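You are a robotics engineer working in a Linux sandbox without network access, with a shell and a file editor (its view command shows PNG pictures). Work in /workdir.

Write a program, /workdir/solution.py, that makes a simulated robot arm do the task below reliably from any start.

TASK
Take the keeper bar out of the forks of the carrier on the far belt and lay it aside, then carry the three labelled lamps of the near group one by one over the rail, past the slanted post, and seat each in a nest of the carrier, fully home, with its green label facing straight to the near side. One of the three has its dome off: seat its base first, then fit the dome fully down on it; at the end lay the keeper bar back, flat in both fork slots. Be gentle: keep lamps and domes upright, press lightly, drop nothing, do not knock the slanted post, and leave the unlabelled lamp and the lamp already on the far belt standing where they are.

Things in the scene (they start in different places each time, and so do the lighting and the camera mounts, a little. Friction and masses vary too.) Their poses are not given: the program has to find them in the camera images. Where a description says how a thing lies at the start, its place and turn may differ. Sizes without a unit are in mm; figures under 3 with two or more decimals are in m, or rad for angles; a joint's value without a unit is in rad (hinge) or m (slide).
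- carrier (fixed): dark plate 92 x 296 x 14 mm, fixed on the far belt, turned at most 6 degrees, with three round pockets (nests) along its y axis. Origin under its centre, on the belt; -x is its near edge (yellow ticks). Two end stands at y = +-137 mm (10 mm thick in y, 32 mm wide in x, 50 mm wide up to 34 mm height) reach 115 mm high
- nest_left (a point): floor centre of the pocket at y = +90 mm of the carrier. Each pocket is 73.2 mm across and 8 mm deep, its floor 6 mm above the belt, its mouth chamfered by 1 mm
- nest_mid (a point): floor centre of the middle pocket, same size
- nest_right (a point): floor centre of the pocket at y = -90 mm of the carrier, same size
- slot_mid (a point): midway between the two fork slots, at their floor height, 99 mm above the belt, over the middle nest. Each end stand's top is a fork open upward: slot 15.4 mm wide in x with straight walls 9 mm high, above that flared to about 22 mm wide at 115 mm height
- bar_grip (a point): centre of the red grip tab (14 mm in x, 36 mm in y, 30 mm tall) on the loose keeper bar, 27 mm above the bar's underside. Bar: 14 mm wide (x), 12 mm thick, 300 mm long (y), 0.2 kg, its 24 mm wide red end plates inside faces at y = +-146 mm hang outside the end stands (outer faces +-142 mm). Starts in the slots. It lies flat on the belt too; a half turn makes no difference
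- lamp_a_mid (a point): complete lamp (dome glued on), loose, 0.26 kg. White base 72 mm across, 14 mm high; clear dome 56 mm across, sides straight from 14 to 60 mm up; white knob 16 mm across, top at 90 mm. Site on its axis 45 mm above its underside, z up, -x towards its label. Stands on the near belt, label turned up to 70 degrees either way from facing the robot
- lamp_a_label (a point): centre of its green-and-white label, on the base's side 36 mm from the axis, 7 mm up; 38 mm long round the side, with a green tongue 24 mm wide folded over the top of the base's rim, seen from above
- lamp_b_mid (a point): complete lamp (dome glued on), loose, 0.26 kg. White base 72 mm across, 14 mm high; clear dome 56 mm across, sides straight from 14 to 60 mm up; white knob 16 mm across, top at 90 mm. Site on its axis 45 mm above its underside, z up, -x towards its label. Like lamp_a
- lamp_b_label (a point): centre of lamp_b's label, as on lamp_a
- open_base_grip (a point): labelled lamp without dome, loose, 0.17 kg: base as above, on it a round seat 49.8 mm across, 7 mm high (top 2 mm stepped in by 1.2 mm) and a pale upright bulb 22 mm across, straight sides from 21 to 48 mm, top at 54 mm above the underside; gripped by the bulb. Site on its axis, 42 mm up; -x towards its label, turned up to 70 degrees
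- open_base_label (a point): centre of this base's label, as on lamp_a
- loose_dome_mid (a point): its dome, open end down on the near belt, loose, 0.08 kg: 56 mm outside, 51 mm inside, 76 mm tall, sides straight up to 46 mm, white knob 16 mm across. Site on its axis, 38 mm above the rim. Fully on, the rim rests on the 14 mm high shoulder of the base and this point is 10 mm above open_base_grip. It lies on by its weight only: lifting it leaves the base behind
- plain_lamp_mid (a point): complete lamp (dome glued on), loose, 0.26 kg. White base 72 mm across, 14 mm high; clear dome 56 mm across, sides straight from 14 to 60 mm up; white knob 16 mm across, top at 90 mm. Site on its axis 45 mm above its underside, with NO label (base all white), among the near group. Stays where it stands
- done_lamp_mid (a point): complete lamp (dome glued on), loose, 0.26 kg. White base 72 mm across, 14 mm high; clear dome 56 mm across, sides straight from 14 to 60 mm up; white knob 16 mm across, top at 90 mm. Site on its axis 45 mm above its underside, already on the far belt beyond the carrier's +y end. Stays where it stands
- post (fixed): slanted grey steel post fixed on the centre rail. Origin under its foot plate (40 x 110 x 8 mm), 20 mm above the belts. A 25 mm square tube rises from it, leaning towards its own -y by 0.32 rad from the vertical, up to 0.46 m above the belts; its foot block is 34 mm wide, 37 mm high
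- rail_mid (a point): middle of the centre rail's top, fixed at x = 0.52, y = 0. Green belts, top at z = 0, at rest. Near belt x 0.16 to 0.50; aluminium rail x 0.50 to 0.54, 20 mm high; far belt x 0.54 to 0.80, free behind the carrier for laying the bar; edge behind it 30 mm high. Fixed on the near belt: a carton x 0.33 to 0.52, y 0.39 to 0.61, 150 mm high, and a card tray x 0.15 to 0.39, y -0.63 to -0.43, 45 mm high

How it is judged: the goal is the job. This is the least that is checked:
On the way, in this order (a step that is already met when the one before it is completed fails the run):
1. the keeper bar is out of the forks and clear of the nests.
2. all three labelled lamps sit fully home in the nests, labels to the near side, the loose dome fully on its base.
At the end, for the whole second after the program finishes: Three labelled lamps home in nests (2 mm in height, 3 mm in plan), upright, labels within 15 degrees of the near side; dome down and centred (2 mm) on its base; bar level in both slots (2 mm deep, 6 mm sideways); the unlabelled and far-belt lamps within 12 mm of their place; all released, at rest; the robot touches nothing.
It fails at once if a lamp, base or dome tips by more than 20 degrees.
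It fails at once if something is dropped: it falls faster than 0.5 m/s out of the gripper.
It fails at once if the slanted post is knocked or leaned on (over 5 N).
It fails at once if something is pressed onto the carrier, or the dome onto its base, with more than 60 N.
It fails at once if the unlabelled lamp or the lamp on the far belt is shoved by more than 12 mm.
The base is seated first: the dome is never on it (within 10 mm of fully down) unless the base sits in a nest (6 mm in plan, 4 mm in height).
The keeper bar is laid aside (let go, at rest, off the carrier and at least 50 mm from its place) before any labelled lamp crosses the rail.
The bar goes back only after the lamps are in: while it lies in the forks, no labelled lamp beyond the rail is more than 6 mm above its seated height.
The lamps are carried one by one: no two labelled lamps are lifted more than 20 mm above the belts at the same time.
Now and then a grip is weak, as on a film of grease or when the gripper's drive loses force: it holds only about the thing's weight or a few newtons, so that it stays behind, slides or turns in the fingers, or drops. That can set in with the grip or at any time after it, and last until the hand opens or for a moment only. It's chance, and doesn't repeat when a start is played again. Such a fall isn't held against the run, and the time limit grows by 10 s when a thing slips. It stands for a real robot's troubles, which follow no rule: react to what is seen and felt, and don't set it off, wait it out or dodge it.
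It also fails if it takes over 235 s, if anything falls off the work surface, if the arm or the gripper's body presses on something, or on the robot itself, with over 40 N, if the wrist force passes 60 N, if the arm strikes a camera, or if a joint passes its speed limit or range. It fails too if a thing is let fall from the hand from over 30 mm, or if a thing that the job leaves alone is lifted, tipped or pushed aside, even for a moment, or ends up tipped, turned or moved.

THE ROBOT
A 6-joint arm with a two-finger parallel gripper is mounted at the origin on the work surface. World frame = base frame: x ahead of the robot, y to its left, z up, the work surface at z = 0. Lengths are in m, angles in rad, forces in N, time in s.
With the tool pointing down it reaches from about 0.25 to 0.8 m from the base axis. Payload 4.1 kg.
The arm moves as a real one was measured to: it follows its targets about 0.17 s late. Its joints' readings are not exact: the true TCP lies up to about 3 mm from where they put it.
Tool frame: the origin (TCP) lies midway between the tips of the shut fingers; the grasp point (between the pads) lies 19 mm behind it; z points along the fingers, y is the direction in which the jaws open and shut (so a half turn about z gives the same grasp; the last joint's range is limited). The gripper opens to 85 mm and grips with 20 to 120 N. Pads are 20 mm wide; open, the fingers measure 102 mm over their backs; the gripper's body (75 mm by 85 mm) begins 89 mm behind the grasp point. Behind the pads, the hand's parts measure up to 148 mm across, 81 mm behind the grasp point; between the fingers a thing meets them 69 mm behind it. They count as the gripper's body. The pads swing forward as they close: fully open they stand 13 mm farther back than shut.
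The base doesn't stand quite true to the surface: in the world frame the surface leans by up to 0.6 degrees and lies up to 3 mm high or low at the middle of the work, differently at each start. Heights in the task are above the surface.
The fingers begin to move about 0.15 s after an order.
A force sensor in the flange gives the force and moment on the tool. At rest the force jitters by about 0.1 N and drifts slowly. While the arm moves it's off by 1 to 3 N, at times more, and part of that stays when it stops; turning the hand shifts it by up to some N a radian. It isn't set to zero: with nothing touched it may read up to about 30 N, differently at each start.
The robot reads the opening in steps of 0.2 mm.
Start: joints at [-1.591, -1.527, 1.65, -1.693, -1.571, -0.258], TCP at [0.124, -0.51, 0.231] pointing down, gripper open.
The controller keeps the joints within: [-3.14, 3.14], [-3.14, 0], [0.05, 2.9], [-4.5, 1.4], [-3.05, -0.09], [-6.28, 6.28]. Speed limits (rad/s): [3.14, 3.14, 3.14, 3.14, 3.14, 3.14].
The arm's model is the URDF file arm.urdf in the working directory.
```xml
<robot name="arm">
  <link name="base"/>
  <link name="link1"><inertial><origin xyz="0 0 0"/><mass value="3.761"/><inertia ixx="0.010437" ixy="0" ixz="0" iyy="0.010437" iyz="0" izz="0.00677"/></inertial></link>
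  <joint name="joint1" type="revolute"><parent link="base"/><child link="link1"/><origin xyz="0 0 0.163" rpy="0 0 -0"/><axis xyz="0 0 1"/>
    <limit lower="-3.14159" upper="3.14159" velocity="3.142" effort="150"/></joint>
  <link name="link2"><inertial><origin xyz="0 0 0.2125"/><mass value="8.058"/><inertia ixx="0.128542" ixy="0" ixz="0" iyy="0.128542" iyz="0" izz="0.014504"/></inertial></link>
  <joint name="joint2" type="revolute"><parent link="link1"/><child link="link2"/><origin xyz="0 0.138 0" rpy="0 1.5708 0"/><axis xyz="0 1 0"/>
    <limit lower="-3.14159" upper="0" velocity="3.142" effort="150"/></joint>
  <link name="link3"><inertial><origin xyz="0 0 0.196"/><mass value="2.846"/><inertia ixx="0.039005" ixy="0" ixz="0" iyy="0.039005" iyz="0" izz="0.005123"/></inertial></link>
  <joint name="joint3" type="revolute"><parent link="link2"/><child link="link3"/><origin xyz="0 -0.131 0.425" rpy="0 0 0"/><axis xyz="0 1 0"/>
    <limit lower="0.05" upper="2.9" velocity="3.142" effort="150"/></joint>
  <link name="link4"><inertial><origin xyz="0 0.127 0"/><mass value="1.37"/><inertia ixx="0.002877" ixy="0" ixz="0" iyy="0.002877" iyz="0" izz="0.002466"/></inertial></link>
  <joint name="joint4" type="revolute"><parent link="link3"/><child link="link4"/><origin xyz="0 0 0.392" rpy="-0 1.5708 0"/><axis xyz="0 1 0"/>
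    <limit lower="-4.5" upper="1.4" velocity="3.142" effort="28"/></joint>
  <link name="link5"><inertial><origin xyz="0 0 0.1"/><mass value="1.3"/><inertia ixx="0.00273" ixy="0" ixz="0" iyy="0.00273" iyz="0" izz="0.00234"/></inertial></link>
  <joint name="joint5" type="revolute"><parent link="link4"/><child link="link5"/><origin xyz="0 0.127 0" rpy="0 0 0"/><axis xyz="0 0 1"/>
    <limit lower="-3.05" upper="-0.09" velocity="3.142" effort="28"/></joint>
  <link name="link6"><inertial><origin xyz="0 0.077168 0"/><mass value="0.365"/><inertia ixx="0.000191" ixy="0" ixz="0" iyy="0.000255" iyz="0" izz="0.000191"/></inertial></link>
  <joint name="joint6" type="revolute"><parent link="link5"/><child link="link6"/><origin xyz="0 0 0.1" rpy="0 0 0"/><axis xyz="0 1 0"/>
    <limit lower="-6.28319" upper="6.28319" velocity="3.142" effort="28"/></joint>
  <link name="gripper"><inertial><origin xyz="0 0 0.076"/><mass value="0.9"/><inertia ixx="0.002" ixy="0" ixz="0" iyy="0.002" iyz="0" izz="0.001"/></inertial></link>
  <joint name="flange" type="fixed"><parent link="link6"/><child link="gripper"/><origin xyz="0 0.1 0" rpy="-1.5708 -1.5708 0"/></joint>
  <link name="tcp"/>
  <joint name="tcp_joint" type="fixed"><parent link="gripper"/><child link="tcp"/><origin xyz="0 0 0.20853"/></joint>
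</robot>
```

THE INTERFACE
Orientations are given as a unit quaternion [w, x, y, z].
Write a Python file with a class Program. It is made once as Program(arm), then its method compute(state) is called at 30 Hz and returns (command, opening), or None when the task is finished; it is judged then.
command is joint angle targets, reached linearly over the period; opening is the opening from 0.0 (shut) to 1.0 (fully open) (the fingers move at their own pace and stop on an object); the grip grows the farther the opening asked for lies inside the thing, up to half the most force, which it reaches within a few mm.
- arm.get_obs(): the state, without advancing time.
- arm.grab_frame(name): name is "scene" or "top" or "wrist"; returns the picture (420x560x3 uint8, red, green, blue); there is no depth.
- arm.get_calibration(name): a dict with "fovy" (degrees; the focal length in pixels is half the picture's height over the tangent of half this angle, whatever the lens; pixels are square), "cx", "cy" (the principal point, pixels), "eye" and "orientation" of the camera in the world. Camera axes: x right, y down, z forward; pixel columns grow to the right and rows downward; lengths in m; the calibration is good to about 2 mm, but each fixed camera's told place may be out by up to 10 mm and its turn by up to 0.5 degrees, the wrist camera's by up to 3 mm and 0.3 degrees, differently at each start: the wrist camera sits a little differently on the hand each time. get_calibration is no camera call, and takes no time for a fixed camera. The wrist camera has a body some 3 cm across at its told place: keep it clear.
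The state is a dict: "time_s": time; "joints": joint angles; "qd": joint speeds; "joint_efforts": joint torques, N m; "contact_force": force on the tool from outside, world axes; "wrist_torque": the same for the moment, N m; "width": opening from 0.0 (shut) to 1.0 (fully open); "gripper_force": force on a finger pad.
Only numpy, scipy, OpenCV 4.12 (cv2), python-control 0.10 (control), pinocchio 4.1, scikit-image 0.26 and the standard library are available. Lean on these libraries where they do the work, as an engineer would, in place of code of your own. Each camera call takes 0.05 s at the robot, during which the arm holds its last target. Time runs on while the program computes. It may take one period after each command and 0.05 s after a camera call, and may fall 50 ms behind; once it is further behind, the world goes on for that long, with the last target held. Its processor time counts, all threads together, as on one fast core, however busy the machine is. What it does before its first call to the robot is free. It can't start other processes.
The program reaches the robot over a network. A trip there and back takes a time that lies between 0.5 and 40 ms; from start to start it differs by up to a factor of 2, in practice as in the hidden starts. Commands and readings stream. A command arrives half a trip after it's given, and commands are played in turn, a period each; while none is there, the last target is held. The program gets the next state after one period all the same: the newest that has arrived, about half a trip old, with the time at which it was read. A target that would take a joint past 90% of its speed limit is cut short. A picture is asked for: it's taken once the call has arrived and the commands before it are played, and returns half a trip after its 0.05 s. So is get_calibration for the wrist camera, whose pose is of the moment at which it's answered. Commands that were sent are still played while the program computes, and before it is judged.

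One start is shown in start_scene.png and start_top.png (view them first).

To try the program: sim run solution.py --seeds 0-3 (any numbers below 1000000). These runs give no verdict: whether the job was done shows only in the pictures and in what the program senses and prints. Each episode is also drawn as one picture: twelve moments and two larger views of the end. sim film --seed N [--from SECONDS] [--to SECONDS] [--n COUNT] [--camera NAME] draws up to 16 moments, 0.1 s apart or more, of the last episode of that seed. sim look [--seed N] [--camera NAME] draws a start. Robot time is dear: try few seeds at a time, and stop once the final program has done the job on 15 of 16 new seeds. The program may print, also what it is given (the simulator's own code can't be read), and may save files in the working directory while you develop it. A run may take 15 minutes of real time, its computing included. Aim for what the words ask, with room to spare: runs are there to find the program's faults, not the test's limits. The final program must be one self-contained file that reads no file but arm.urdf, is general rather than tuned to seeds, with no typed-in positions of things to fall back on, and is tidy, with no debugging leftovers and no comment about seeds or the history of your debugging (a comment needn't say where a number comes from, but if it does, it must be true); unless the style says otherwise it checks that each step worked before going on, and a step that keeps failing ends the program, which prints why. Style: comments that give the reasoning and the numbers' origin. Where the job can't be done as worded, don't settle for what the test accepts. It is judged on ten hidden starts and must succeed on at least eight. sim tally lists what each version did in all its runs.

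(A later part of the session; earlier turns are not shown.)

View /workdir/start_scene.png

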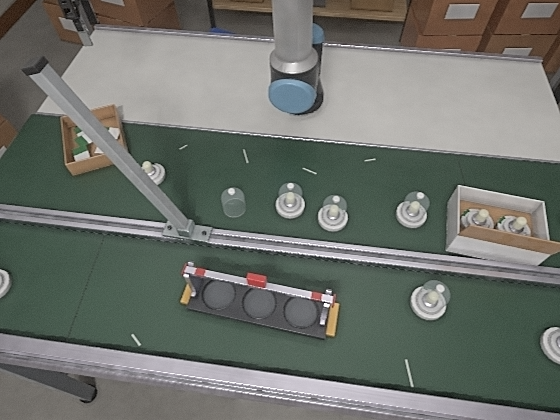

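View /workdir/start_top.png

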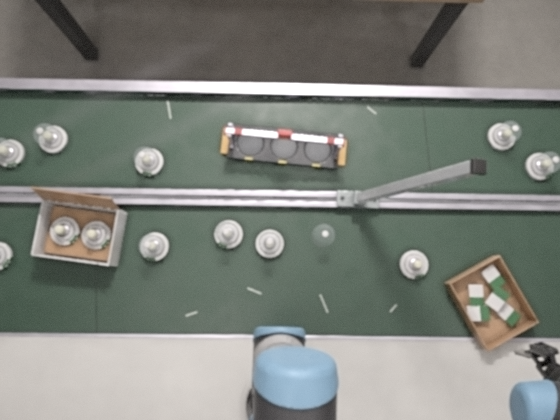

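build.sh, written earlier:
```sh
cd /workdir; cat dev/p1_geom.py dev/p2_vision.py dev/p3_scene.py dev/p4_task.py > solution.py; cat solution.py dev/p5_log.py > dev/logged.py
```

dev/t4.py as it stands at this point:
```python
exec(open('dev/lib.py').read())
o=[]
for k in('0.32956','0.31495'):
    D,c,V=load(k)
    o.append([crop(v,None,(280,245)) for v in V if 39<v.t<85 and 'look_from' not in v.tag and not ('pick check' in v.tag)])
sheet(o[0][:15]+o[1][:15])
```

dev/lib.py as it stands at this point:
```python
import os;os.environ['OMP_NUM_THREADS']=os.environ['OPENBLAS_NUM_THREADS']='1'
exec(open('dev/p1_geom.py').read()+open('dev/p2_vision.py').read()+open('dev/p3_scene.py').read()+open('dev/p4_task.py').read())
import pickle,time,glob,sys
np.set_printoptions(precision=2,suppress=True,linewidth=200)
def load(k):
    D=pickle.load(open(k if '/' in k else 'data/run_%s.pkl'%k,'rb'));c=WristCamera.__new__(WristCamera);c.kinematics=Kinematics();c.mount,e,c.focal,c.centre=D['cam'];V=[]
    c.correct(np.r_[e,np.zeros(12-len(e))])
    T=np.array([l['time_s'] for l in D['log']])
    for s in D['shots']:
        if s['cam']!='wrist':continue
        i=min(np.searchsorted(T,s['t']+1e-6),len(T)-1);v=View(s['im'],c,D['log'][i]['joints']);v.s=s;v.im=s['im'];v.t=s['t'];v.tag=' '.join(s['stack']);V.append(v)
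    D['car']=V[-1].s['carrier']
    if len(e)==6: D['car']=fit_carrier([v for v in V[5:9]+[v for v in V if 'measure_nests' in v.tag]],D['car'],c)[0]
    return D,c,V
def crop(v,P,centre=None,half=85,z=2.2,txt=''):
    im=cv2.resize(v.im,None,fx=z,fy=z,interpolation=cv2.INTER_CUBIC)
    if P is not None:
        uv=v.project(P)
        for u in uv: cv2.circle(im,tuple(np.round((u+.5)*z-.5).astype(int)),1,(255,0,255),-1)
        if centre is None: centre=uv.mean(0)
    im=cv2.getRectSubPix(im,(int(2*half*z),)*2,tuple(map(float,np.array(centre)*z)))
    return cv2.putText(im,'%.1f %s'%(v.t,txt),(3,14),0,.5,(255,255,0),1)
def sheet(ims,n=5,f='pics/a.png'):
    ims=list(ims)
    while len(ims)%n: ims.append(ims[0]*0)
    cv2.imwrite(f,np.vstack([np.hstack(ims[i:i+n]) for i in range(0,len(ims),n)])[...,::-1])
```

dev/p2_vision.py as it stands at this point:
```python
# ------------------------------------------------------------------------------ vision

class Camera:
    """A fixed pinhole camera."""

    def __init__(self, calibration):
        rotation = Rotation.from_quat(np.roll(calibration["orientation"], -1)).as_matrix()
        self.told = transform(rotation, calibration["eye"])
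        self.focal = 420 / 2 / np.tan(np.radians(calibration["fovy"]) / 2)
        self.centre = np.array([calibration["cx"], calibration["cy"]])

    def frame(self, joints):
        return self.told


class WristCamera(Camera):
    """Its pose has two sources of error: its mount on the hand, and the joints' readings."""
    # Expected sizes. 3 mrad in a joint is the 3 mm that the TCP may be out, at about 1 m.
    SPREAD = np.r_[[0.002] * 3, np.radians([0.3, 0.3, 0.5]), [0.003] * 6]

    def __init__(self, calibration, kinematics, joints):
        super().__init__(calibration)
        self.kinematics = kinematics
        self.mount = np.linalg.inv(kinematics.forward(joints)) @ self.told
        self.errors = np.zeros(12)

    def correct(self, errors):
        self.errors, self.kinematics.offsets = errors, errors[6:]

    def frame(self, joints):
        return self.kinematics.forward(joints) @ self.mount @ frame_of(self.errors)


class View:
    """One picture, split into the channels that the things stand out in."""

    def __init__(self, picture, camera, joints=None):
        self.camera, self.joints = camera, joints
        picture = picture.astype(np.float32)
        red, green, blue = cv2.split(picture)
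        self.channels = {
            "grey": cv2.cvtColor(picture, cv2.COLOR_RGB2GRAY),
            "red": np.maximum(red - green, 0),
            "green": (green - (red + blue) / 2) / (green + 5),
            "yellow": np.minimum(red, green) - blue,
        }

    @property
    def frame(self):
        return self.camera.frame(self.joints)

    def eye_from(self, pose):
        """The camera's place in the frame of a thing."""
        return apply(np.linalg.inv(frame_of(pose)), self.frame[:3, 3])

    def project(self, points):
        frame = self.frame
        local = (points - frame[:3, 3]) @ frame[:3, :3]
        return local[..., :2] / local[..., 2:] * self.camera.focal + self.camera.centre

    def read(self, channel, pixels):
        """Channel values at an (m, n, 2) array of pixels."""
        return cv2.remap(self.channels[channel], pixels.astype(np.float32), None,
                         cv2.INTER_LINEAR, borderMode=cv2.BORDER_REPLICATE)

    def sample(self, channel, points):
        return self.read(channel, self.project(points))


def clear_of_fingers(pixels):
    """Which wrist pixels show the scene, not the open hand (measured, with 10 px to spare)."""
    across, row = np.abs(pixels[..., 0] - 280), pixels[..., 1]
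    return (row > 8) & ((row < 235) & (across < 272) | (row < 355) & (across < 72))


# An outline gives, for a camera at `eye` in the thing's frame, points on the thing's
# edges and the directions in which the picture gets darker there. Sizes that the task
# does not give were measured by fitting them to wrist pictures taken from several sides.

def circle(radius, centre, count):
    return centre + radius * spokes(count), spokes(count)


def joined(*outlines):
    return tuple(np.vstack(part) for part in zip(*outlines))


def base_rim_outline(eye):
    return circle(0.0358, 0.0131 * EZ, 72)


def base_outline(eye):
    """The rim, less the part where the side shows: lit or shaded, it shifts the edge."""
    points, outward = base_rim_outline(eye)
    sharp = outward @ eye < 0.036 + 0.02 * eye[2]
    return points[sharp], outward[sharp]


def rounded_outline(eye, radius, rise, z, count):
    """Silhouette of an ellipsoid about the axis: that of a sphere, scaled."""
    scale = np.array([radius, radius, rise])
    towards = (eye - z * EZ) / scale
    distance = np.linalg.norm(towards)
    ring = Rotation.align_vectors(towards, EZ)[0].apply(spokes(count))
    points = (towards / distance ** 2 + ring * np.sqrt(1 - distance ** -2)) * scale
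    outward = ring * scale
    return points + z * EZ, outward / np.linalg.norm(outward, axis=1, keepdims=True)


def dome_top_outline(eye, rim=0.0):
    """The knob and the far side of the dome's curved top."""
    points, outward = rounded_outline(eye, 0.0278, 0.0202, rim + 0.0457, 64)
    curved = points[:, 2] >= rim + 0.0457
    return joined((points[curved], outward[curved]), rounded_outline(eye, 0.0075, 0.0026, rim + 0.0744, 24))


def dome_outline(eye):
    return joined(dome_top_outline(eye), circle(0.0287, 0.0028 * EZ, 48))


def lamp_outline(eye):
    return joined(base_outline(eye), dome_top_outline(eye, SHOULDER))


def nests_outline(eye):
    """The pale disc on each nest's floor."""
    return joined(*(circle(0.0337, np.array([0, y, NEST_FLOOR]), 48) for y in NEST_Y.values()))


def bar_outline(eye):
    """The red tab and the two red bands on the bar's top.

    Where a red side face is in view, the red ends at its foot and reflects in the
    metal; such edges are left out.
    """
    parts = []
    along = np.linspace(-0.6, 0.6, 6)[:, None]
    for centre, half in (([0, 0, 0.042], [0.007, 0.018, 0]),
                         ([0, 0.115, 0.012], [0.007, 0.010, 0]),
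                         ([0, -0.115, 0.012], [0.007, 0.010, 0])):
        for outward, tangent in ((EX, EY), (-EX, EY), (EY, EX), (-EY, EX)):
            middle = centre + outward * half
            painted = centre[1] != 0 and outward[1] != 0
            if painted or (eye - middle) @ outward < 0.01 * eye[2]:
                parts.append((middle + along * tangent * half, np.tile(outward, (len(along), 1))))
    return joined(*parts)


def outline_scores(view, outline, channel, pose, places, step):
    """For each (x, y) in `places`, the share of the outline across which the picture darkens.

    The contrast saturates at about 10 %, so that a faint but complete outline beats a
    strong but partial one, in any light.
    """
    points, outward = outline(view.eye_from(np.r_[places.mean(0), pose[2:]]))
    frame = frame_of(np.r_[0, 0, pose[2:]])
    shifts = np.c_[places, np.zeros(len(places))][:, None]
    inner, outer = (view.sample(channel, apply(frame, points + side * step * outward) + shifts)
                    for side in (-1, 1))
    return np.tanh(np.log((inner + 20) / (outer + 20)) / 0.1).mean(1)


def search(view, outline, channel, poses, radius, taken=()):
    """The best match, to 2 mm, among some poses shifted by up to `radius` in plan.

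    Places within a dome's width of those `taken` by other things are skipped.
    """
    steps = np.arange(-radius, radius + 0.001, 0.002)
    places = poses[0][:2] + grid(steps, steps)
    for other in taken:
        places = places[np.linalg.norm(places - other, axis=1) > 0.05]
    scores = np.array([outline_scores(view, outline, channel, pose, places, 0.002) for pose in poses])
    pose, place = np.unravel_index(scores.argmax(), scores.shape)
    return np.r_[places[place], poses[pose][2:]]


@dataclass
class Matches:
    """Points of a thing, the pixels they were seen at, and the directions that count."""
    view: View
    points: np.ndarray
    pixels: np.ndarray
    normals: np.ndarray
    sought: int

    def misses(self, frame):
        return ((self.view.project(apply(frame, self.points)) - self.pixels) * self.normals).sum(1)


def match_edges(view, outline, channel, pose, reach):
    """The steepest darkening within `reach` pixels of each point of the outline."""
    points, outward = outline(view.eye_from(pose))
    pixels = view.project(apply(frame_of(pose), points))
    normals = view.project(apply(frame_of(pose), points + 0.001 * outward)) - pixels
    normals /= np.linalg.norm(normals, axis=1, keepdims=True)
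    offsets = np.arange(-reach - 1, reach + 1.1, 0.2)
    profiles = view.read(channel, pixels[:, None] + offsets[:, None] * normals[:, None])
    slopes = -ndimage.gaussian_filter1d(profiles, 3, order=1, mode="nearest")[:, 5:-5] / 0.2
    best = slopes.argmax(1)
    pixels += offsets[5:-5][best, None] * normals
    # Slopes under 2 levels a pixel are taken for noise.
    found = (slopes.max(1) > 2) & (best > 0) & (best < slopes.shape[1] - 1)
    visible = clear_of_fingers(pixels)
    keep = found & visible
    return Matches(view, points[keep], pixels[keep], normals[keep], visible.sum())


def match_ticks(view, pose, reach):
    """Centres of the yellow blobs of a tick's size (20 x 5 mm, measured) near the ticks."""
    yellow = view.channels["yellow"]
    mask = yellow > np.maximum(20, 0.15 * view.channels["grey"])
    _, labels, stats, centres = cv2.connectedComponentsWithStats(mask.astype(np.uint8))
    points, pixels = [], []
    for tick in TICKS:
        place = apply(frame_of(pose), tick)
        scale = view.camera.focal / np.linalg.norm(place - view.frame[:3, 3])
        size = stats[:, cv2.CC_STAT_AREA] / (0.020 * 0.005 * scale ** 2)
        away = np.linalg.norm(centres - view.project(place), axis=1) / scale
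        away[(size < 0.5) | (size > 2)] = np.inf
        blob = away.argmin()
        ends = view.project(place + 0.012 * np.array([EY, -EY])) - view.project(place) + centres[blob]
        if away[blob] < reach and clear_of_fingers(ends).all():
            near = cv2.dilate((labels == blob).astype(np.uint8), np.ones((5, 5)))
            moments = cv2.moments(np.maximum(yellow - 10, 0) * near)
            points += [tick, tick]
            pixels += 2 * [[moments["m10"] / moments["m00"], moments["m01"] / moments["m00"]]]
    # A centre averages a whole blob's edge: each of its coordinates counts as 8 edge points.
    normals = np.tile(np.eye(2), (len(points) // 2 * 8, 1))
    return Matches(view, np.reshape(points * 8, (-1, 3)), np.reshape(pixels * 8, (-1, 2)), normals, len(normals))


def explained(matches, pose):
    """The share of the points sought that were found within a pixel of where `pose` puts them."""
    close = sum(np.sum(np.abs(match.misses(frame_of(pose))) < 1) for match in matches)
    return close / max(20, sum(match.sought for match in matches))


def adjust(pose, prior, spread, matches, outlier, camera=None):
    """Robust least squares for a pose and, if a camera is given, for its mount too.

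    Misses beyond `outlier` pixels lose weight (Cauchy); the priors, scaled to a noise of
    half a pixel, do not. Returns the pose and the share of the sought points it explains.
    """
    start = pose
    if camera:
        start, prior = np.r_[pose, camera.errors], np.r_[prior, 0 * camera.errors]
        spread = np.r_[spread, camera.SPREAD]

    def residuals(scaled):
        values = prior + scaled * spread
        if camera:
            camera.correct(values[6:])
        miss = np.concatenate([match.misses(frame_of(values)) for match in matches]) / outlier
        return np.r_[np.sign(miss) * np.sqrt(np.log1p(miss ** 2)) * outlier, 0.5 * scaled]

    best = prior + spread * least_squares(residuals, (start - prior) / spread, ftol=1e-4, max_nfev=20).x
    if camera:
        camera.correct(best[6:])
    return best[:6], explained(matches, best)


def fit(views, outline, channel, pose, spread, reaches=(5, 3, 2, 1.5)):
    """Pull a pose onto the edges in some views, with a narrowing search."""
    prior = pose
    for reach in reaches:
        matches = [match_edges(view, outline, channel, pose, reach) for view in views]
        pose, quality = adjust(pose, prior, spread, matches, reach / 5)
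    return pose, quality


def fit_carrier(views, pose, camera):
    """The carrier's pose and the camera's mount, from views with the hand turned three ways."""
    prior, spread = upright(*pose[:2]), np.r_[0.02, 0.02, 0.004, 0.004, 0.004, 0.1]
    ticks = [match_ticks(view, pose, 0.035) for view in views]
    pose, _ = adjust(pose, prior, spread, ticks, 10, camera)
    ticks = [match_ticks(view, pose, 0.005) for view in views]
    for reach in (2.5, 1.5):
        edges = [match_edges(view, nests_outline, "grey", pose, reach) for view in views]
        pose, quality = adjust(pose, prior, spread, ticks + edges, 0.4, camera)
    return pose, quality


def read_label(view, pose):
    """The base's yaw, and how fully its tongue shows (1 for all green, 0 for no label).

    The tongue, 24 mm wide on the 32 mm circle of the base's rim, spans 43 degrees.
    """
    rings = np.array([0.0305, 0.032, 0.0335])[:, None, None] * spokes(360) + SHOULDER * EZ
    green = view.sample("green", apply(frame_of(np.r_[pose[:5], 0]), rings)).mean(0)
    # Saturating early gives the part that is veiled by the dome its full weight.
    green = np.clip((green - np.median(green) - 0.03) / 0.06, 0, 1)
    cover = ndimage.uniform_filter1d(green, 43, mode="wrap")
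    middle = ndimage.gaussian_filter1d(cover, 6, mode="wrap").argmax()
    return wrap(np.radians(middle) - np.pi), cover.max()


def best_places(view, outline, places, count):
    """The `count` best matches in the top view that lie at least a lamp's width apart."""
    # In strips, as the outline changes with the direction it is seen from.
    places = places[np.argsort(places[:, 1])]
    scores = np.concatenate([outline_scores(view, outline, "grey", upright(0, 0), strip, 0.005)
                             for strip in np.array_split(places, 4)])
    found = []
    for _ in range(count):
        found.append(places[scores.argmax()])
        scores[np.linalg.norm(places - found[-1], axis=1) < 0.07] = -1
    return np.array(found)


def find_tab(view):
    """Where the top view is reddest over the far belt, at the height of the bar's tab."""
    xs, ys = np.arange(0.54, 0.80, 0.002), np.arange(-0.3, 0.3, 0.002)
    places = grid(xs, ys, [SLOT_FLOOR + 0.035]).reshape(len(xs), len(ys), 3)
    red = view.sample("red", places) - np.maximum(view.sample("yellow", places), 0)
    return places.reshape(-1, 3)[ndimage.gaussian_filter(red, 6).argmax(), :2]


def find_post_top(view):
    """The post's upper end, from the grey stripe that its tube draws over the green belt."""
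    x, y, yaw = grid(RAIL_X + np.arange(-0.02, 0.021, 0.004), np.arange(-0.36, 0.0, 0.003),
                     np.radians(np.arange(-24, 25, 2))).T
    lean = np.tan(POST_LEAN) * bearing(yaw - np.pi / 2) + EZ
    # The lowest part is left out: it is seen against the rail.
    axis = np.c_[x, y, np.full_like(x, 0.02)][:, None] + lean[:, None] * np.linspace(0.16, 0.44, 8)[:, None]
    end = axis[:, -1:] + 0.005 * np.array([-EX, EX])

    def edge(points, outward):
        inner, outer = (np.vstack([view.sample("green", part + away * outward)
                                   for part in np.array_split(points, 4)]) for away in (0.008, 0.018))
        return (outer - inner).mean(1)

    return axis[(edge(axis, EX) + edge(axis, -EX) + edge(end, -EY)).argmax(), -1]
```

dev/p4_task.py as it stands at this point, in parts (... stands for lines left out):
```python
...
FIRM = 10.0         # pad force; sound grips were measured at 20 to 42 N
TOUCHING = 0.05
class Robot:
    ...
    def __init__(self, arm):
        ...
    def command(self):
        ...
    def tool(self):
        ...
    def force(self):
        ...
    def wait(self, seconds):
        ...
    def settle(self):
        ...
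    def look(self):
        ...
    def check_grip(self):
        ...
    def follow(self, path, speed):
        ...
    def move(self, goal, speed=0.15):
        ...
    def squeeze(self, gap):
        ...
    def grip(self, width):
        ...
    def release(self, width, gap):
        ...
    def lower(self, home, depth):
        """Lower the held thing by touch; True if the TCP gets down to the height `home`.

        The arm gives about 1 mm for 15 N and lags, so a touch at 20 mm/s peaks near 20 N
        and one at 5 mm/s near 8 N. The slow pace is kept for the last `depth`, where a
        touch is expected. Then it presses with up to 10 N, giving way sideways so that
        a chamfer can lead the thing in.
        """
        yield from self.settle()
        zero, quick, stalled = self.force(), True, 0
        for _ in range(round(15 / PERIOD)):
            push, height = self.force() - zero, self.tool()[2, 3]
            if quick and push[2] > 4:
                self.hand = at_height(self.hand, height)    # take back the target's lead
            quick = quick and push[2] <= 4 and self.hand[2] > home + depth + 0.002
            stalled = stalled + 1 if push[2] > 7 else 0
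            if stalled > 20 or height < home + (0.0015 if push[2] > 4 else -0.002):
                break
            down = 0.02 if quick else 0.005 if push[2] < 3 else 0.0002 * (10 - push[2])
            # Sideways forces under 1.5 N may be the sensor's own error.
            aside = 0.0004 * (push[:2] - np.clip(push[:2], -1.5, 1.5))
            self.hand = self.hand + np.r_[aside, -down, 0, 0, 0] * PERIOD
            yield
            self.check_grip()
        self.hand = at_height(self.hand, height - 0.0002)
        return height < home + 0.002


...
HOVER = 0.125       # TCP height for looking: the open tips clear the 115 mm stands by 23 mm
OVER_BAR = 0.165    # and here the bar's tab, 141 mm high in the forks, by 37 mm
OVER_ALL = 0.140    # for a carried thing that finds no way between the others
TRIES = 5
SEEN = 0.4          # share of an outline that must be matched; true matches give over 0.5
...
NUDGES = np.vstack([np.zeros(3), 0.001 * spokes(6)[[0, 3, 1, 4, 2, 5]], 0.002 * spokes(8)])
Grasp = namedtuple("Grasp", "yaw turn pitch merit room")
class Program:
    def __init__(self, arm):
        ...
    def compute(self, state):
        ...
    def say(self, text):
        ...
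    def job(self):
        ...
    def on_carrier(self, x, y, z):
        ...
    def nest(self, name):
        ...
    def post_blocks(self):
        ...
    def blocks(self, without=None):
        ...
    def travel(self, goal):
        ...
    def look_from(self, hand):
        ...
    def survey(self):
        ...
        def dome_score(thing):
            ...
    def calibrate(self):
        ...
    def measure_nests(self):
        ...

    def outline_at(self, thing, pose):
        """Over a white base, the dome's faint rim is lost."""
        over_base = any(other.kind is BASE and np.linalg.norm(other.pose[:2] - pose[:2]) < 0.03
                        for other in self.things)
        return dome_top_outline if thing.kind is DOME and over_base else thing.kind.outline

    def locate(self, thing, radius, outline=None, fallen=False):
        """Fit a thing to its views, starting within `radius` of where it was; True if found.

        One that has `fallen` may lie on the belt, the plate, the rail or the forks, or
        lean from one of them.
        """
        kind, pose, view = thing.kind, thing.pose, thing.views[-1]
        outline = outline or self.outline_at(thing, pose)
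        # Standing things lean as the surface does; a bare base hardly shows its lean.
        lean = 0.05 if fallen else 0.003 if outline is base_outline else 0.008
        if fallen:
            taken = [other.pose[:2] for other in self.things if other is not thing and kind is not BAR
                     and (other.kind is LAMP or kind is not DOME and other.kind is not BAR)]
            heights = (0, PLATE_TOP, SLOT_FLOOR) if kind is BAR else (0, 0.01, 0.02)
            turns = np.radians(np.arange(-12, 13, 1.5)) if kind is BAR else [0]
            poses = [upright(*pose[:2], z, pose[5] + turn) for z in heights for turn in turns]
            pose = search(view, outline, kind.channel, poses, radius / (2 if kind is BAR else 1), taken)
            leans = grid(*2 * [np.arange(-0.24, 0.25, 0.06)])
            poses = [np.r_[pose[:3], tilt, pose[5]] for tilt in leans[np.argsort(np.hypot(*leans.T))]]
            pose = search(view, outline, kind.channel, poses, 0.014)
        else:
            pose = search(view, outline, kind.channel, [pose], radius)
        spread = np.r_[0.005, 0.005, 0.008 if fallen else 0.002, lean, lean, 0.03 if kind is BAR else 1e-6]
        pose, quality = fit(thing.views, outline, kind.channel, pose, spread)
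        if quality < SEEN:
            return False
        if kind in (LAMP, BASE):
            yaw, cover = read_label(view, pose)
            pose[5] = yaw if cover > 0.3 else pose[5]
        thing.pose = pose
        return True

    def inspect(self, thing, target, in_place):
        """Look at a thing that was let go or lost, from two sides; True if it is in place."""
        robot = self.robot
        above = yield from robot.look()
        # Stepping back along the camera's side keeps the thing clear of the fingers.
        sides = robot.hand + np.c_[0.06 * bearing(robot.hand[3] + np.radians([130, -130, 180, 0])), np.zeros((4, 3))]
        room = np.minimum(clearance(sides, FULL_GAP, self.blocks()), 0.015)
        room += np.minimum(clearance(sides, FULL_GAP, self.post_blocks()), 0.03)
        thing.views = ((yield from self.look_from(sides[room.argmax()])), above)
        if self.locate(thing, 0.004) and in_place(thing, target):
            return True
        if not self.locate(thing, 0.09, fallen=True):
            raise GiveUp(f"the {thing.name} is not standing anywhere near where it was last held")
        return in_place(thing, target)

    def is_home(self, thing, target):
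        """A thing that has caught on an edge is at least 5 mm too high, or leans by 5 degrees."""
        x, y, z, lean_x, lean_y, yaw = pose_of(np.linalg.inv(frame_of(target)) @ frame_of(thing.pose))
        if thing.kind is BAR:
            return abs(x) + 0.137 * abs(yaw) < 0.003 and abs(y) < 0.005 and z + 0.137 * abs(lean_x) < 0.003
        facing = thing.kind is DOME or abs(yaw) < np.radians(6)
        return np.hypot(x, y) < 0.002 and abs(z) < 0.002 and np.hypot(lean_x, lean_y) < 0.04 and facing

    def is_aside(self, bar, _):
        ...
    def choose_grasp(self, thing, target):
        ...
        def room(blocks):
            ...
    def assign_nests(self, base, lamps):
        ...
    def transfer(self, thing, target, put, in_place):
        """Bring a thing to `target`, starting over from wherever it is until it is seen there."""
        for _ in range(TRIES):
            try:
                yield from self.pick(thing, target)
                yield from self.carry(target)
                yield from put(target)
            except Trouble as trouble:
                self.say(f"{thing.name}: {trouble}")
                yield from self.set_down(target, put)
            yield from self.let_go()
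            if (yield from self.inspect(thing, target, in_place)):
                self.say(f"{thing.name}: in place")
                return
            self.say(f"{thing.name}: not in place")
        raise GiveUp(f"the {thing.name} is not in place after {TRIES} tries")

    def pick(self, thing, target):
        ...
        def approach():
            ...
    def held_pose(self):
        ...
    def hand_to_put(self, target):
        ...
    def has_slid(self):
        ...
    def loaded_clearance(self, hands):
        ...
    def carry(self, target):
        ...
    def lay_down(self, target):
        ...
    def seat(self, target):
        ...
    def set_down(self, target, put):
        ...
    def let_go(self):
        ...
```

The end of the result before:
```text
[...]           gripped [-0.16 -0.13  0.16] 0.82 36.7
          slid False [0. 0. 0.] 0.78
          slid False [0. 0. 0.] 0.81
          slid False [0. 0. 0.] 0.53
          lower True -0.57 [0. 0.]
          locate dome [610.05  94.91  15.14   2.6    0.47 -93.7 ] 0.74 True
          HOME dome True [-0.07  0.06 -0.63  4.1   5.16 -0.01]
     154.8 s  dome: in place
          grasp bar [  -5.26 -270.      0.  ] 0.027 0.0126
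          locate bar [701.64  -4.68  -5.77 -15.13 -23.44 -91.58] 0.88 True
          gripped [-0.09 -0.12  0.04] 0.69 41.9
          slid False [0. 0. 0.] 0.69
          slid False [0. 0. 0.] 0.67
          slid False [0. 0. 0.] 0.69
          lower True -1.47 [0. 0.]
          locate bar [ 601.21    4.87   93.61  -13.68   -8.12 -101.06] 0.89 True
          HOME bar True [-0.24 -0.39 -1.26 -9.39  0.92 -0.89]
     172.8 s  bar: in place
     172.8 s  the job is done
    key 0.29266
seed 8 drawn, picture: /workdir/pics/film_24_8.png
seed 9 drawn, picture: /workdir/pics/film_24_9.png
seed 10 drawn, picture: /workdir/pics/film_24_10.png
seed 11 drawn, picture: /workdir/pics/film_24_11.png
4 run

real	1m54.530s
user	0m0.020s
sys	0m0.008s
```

```bash
cd /workdir; mkdir -p data/v2; cp data/run_*.pkl data/v2; cat > dev/t9.py <<'E'
exec(open('dev/lib.py').read())
o=[]
for fn in sorted(glob.glob('data/v2/run*')):
    D,c,V=load(fn);H=[v for v in V if v.s['held']=='bar']
    for v in (H[1],H[-2]):
        c.correct(v.s['err']);p=pose_of(c.kinematics.forward(v.joints)@v.s['in_hand'])
        m=match_edges(v,bar_outline,'red',p,3);r=m.misses(frame_of(p));print(-r)
        P=apply(frame_of(p),bar_outline(v.eye_from(p))[0]);im=crop(v,P,(280,190),190,3)[:,450:690];o.append(im)
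sheet(o,8)
E
python3 dev/t9.py
```

View /workdir/pics/a.png

View /workdir/pics/film_24_10.png

```text
[ 2.   1.8  0.8 -0.6 -2.  -1.4  0.4  0.8  0.2 -1.  -2.4 -1.6 -1.6 -1.6 -1.6 -1.6 -1.6 -1.6 -0.4 -0.6 -0.6 -0.2 -0.6 -1.   2.   2.2  2.4  2.4  2.4  2.  -0.2 -0.2 -0.  -0.2 -0.2 -0.2]
[ 2.4  2.2  1.6 -0.2 -1.6 -0.8  0.2  0.2  0.2 -0.8 -2.4 -1.2 -0.   0.2 -0.2 -0.  -0.2 -0.2 -0.6 -0.4 -0.6 -0.6 -0.6 -0.6  2.4  2.4  2.4  2.4  2.6  2.6  0.2 -0.   0.2 -0.   0.2 -0. ]
[ 2.4  2.   1.  -1.8 -2.  -0.8 -0.  -0.4  0.4 -0.8 -2.4 -1.  -0.2 -0.4 -0.2  0.2 -0.2 -0.2  2.2  1.8  2.   2.   2.   0.6  0.6  0.6  0.6  0.6  0.4  0.2  0.2  0.2  0.2  0.4]
[-0.2 -1.2 -1.2 -0.8 -0.6 -0.4 -1.6 -2.6  0.2  1.2  1.4  1.2  0.2 -0.2  0.2 -0.2  0.2 -0.   2.6  2.6  2.6  2.6  2.6 -0.4 -0.8 -0.4 -0.8 -0.8 -0.   0.2 -0.  -0.  -0.   0.2]
[ 1.8  2.   1.4  1.2 -0.6 -0.6  0.8  0.2  0.4 -0.  -1.8 -1.6 -0.4 -0.  -0.  -0.  -0.2  0.2  2.6  2.4  2.4  2.4  2.4  2.4  0.2 -0.  -0.  -0.2 -0.  -0.  -0.  -0.   0.2 -0.  -0. ]
[ 1.4  1.6  1.2  1.2 -0.  -0.8  0.6  0.8  0.6 -0.2 -1.4 -1.4 -0.2 -0.  -0.  -0.  -0.  -0.   2.4  2.4  2.4  2.4  2.4  2.6 -0.  -0.  -0.2 -0.2 -0.2  0.2  0.2  0.2 -0.  -0.   0.2]
[ 0.2 -0.4 -2.8 -2.6 -2.4 -1.4  1.4  0.8  0.8 -0.4 -1.2  0.2 -0.  -0.  -0.2 -0.2 -0.4 -0.6 -0.6 -0.6 -1.  -0.8 -0.6 -0.8  2.6  2.8  2.8  2.6  2.6  2.8 -0.   0.2 -0.   0.2 -0.   0.2]
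[-0.8 -1.2 -0.6  1.  -1.   1.2 -0.8 -2.2 -2.4  0.4  1.   0.6 -0.2 -0.2 -0.  -0.2 -0.  -0.   2.6  2.6  2.6  2.4  2.6  2.4 -0.6 -0.6 -0.2 -0.4 -0.4 -0.2 -0.  -0.  -0.   0.2 -0.2  0.2]
```

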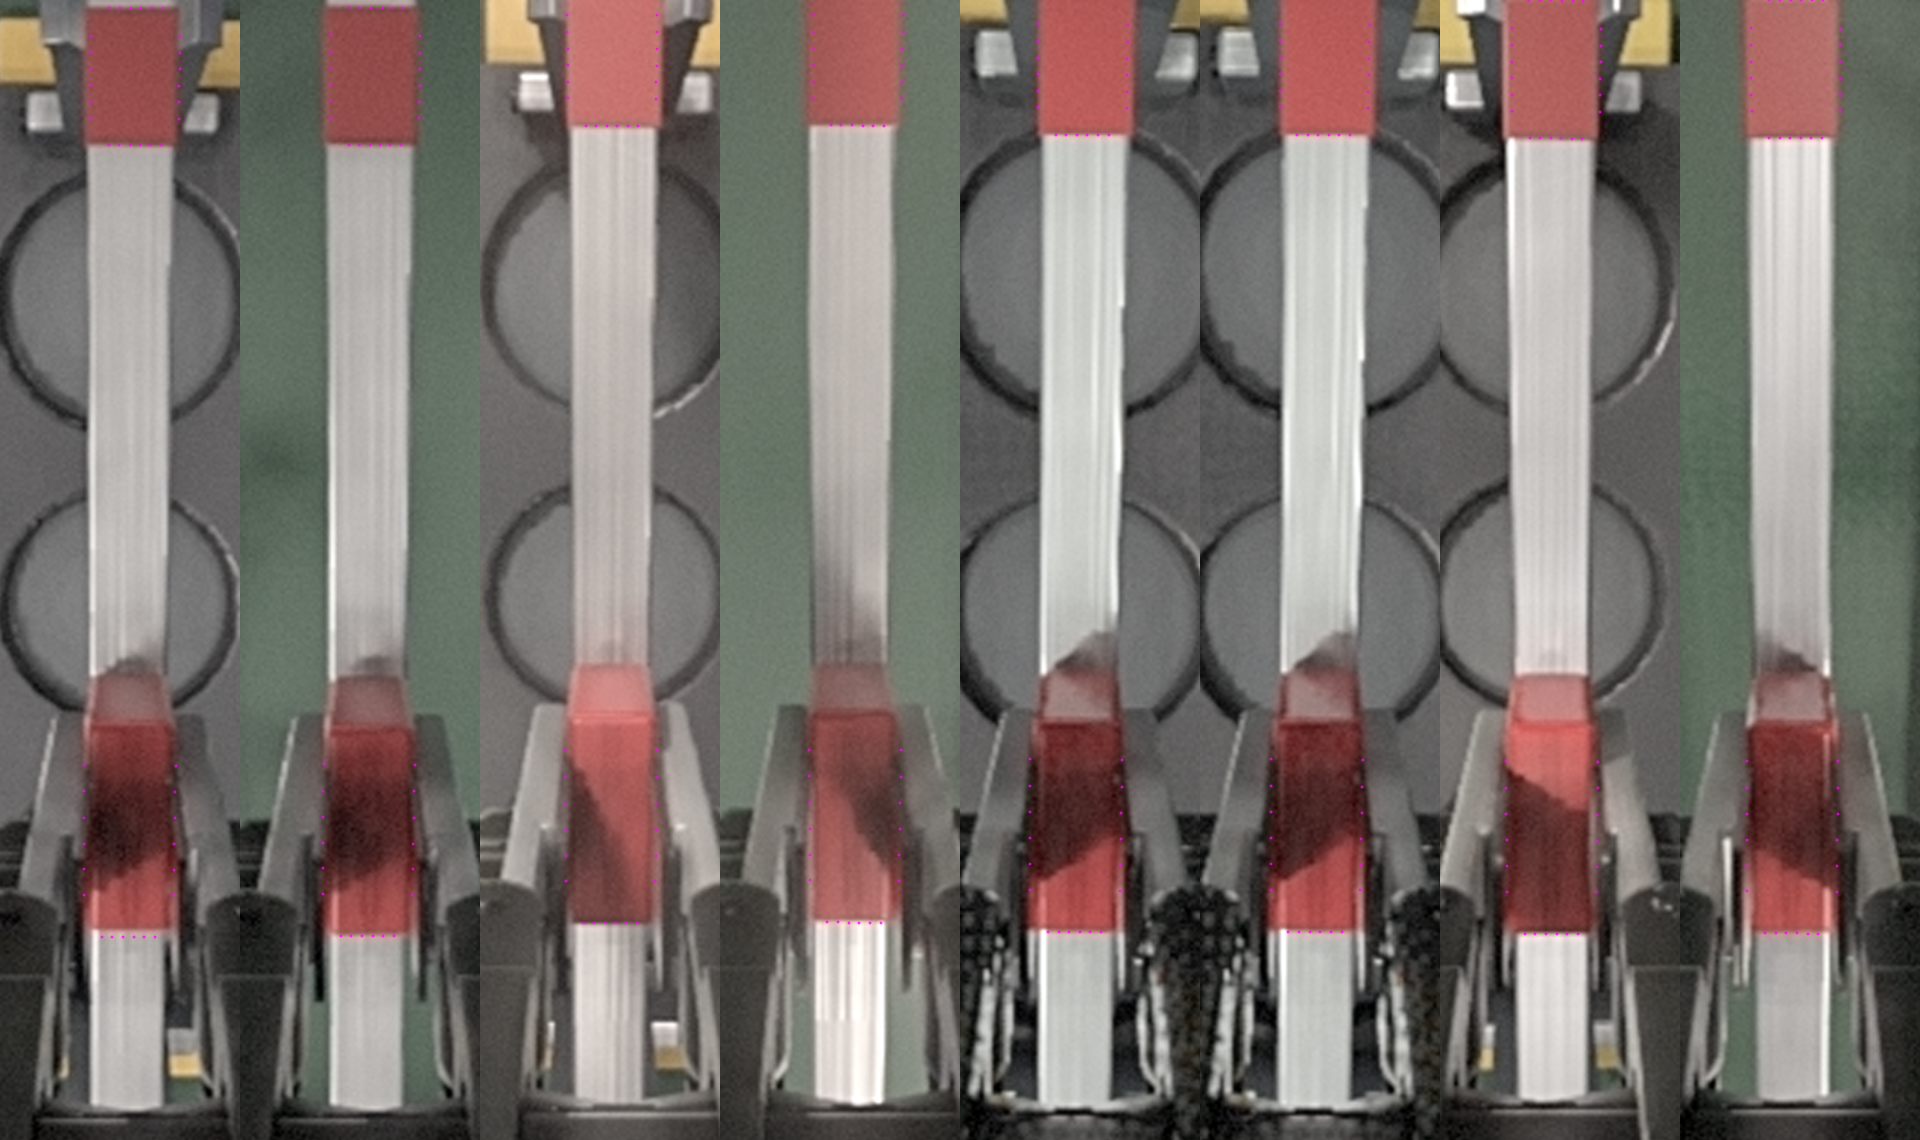

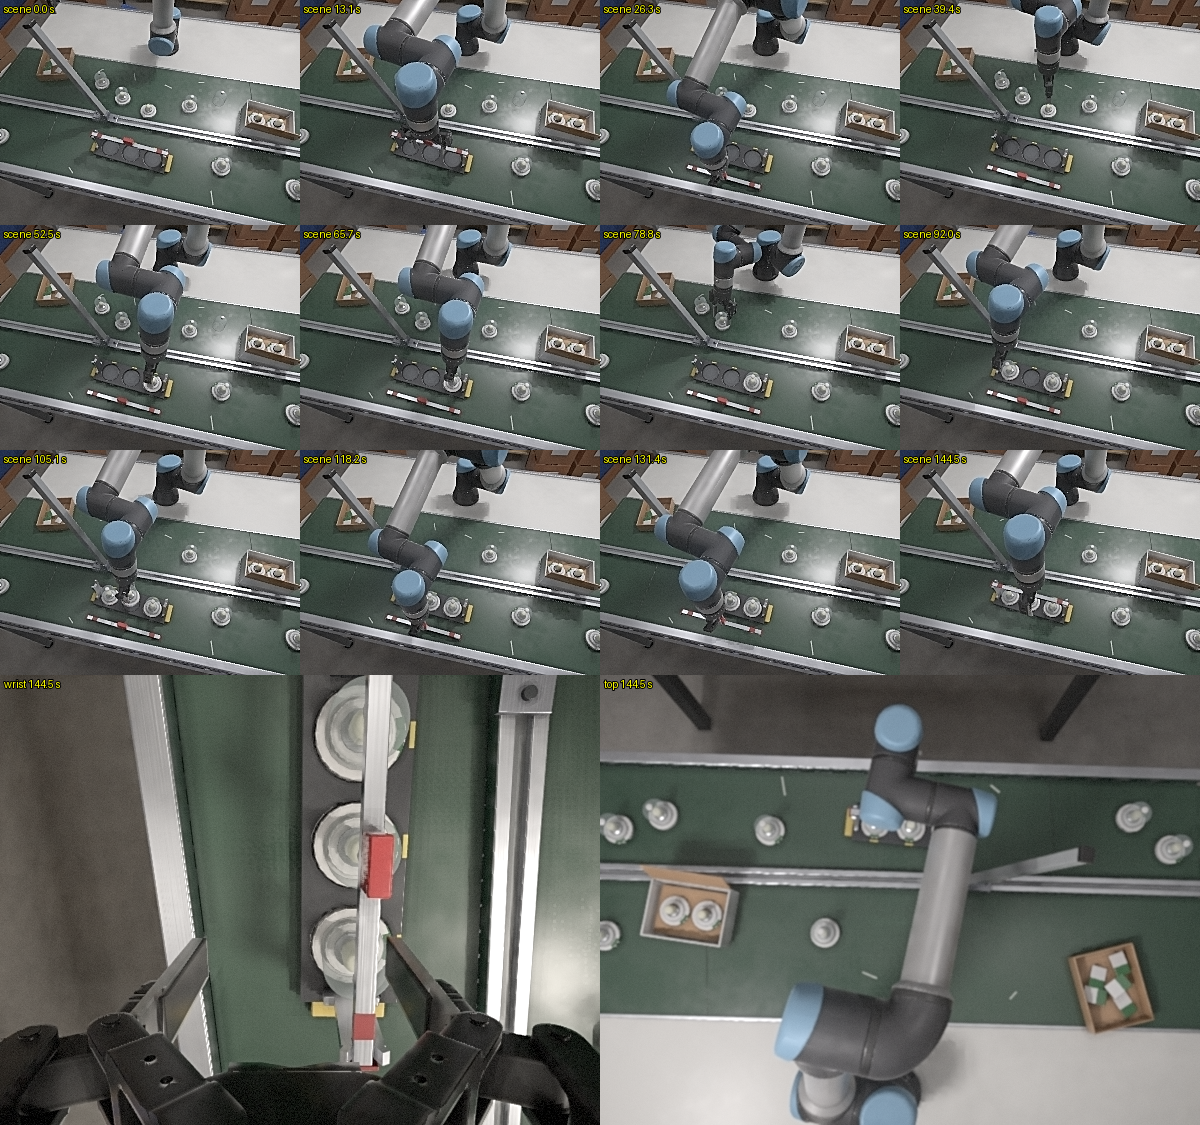

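```bash
cd /workdir; cat > dev/t10.py <<'E'
exec(open('dev/lib.py').read())
def model(G,eye):
    G=G*1e-3;P=[];N=[];ok=[];al=np.linspace(-.6,.6,6)[:,None]
    for c,h in(([0,0,G[0]],[G[1],G[2],0]),([0,G[3],G[4]],[G[5],G[6],0]),([0,-G[3],G[4]],[G[5],G[6],0])):
        for o,t in((EX,EY),(-EX,EY),(EY,EX),(-EY,EX)):
            m=c+o*h;P+=list(m+al*t*h);N+=[o]*6;ok+=[c[1]!=0 and o[1]!=0 or (eye-m)@o<.01*eye[2]]*6
    return np.array(P),np.array(N),np.array(ok)
for norm in(0,1):
  S=[]
  for fn in sorted(glob.glob('data/v[12]/run*')):
    D,c,V=load(fn);p=np.r_[apply(frame_of(D['car']),.099*EZ),D['car'][3:]];p[:2]=dict(V[9].s['things'])['bar'][:2] if 'v2' in fn else p[:2]+[.001,0];S.append([p,V[5:10],D['car']])
    if norm:
      for v in V[5:10]:
        f=v.im.astype('f4');v.channels['red']=200*np.maximum(f[...,0]-f[...,1],0)/(f[...,0]+30)
  G=np.array([42,7,18,115,12,7.5,10.]);G0=G.copy()
  for reach in(6,3,2,2):
    M=[]
    for p,vs,_ in S:
        m=[]
        for v in vs:
            e=v.eye_from(p);P,N,ok=model(G,e);t=match_edges(v,lambda e:(P[ok],N[ok]),'red',p,reach);idx=np.linalg.norm(t.points[:,None]-P,axis=2).argmin(1)
            m.append((t,np.stack([model(G+d,e)[0][idx]-P[idx] for d in np.eye(7)],-1)))
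        M.append(m)
    def res(x,parts=False):
        o=[];pr=[(G+x[:7]-G0)*.3]
        for i,((p,vs,_),m) in enumerate(zip(S,M)):
            d=x[7+6*i:13+6*i]*1e-3*[1,1,0,1,1,1];F=frame_of(p+d)
            for t,J in m:o.append(((t.view.project(apply(F,t.points+J@x[:7]))-t.pixels)*t.normals).sum(1))
        return np.concatenate(o+pr)
    x=least_squares(res,np.zeros(7+6*len(S)),loss='soft_l1',f_scale=.4,max_nfev=20).x;r=res(x);G+=x[:7]
    for i,s in enumerate(S):s[0]+=x[7+6*i:13+6*i]*1e-3*[1,1,0,1,1,1]
  print(G,len(r),r.std())
  for s in S:print((s[0]-s[2])*1e3,s[2][3:5]*1e3)
E
python3 dev/t10.py
```

```text
[ 39.79   6.8   17.59 114.95  11.8    7.57   9.88] 1490 0.21375190034709907
[ 1.15  1.91 99.   -2.14  3.98 -0.14] [-1.82  1.56]
[ 1.17 -0.44 99.    1.19  3.43  0.71] [ 0.23 -0.81]
[ 0.97 -1.9  99.   -2.37  2.59 -0.21] [5.59 1.29]
[ 0.13  1.9  99.   -0.19  0.2   0.12] [-1.5  -4.69]
[ 1.26  1.89 99.   -2.98  2.4   0.4 ] [-0.61 -0.07]
[ 1.05 -0.35 99.   -0.97  5.66 -0.29] [0.75 0.73]
[ 0.92 -1.88 99.   -1.78  1.01 -0.25] [4.56 1.75]
[ 40.03   7.24  17.56 114.94  11.79   8.6    9.82] 1490 0.4362780547040832
[ 1.23  1.83 99.   -0.88  2.99  0.05] [-1.82  1.56]
[ 1.17 -0.34 99.   -0.26 -2.27  0.5 ] [ 0.23 -0.81]
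[ 0.95 -1.99 99.   -0.46  1.38 -0.  ] [5.59 1.29]
[ 0.19  1.95 99.   -1.59 -1.84  1.24] [-1.5  -4.69]
[ 1.27  1.8  99.   -2.18  4.6   0.61] [-0.61 -0.07]
[ 0.95 -0.26 99.   -2.27  3.33 -0.55] [0.75 0.73]
[ 0.87 -1.96 99.    0.35  0.71 -0.15] [4.56 1.75]
```

```bash
cd /workdir; cat > dev/ed.py <<'E'
def sub(s,a,b,new):
    i=s.index(a);j=s.index(b,i);return s[:i]+new+s[j:]
def rep(s,a,b):
    assert a in s,a
    return s.replace(a,b)
E
python3 - <<'E'
exec(open('dev/ed.py').read())
s=open('dev/p2_vision.py').read()
s=sub(s,"    for centre, half in (([0, 0, 0.042]","        for outward, tangent",'''    for centre, half in (([0, 0, 0.0398], [0.0068, 0.0176, 0]),
                         ([0, 0.115, 0.0118], [0.0076, 0.0099, 0]),
                         ([0, -0.115, 0.0118], [0.0076, 0.0099, 0])):
''')
open('dev/p2_vision.py','w').write(s)
s=open('dev/p4_task.py').read()
s=rep(s,"else -0.002):","else -0.0035):")
s=sub(s,"    def locate(self","    def inspect(",'''    def locate(self, thing, radius, outline=None, leaning=False):
        """Fit a thing to its views, starting within `radius` of where it was; True if found."""
        kind, view = thing.kind, thing.views[-1]
        outline = outline or self.outline_at(thing, thing.pose)
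        # Standing things lean about as much as the surface; a bare base hardly shows its lean.
        lean = 0.05 if leaning else 0.003 if outline is base_outline else 0.008
        spread = np.r_[0.005, 0.005, 0.008 if leaning else 0.002, lean, lean, 0.03 if kind is BAR else 1e-6]
        pose = search(view, outline, kind.channel, [thing.pose], radius)
        pose, quality = fit(thing.views, outline, kind.channel, pose, spread)
        if quality < SEEN:
            return False
        if kind in (LAMP, BASE):
            yaw, cover = read_label(view, pose)
            pose[5] = yaw if cover > 0.3 else pose[5]
        thing.pose = pose
        return True

    def find_fallen(self, thing):
        """Search widely for a thing that may stand on, or lean from, the plate, rail or forks."""
        kind, view, last = thing.kind, thing.views[-1], thing.pose
        outline = kind.outline
        if kind is BAR:
            heights, turns, radius, taken = (0, PLATE_TOP, SLOT_FLOOR, 0.115), np.radians(np.arange(-12, 13, 2)), 0.04, []
        else:
            heights, turns, radius = (0, 0.007, 0.014, 0.021), [0], 0.08
            taken = [other.pose[:2] for other in self.things if other is not thing
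                     and other.kind is not BAR and (kind, other.kind) != (DOME, BASE)]
        leans = grid(*2 * [np.arange(-0.24, 0.25, 0.06)])
        leans = leans[np.argsort(np.hypot(*leans.T))]
        spread = np.r_[0.005, 0.005, 0.008, 0.05, 0.05, 0.03 if kind is BAR else 1e-6]
        fits = []
        # One view cannot tell the height, so each is tried and both views decide.
        for z in heights:
            level = search(view, outline, kind.channel, [upright(*last[:2], z, last[5] + turn) for turn in turns], radius, taken)
            tilted = search(view, outline, kind.channel, [np.r_[level[:3], lean, level[5]] for lean in leans], 0.014)
            fits += [fit(thing.views, outline, kind.channel, pose, spread) for pose in (level, tilted)]
        thing.pose = max(fits, key=lambda result: result[1])[0]
        # A lean under 2 degrees is noise: no edge here is low enough to cause it.
        leaning = np.hypot(*thing.pose[3:5]) > 0.035
        thing.pose[3:5] *= leaning
        return self.locate(thing, 0.002, leaning=leaning)

''')
s=rep(s,"self.locate(thing, 0.09, fallen=True)","self.find_fallen(thing)")
s=rep(s,"and abs(z) < 0.002 and","and -0.004 < z < 0.002 and")
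open('dev/p4_task.py','w').write(s)
E
sh dev/build.sh; cat > dev/brief.sh <<'E'
grep -E "^seed .*(ran|fail|err)|peaks| s  |HOME|lower|slid True|key|Error|Traceback|False$" "$1" | grep -v "in place$" | cut -c1-170; grep -c "not in place" "$1"
E
sim run dev/logged.py --seeds 0-3 > data/o1.txt; sh dev/brief.sh data/o1.txt
```

```text
seed 0: ran (140.53 s, 3.4 s of it while the program computed)
  peaks (forces smoothed over 0.04 s; joint_speed as a share of its limit): {'wrist_N': 5.6, 'joint_speed': 0.57}
          lower True -1.28 [0. 0.]
          lower True 0.23 [0. 0.]
          HOME open base True [-0.39  0.11 -0.56 -0.1   0.3  -7.63]
          lower True -0.54 [0. 0.]
          HOME dome True [ 0.27 -0.02 -1.13 -2.44 -1.01 -0.01]
          slid True [-2.17 -0.03  8.31] 0.28
      78.6 s  lamp: it slides in the fingers
          lower True -1.0 [0. 0.]
          HOME lamp False [-206.68  261.94   -5.71   -3.57    5.32  -77.44]
          HOME lamp False [-206.69  261.95   -5.8    -3.46    5.06  -77.44]
          lower True -1.44 [0. 0.]
          HOME lamp True [-0.24 -0.22 -1.61 -3.37  4.18 -7.63]
          lower True -0.99 [0. 0.]
          HOME lamp True [-0.4  -0.26 -1.5  -6.66  6.87 27.28]
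          lower True -0.39 [0. 0.]
          HOME bar True [ 0.08 -0.02 -0.43  2.07  0.47  1.44]
     139.1 s  the job is done
    key 0.31368
seed 1: ran (17.69 s, 0.53 s of it while the program computed)
  peaks (forces smoothed over 0.04 s; joint_speed as a share of its limit): {'wrist_N': 0.98, 'joint_speed': 0.53}
      16.2 s  giving up: 2 labelled lamps were seen instead of three
    key 0.30201
seed 2: ran (144.91 s, 3.36 s of it while the program computed)
  peaks (forces smoothed over 0.04 s; joint_speed as a share of its limit): {'wrist_N': 5.1, 'joint_speed': 0.57}
          lower True -1.32 [0. 0.]
          lower True -0.41 [0. 0.]
          HOME open base True [-0.35  0.09 -1.07 -0.01  0.29 -5.32]
          lower True -0.83 [0. 0.]
          HOME dome True [-0.22 -0.33 -1.1  -8.2   6.33  0.01]
          lower True -0.89 [0. 0.]
          HOME lamp True [-0.33 -0.01 -1.26 -2.96  7.74 -5.32]
          slid True [ 1.68 -0.01  7.67] 0.16
     102.3 s  lamp: it slides in the fingers
          lower True -0.57 [0. 0.]
          HOME lamp False [-224.88 -210.67   -7.72    3.11    8.66  954.61]
          HOME lamp False [-225.01 -210.67   -7.48    2.19    8.85  954.61]
          slid True [ 0.59 -0.14  3.62] 0.12
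          lower True -0.38 [0. 0.]
          HOME lamp True [-0.36 -0.22 -0.78  2.18  9.69 -5.32]
          lower True -0.33 [0. 0.]
          HOME bar True [ 0.29  0.1  -0.3   1.39 -0.32  2.54]
     143.4 s  the job is done
    key 0.30358
seed 3: ran (18.04 s, 0.53 s of it while the program computed)
  peaks (forces smoothed over 0.04 s; joint_speed as a share of its limit): {'wrist_N': 1.0, 'joint_speed': 0.54}
          locate dome [ 418. -108.    0.    0.    0.    0.] 0.26 False
      16.6 s  giving up: the wrist camera does not find what the top camera showed
    key 0.30524
2
```

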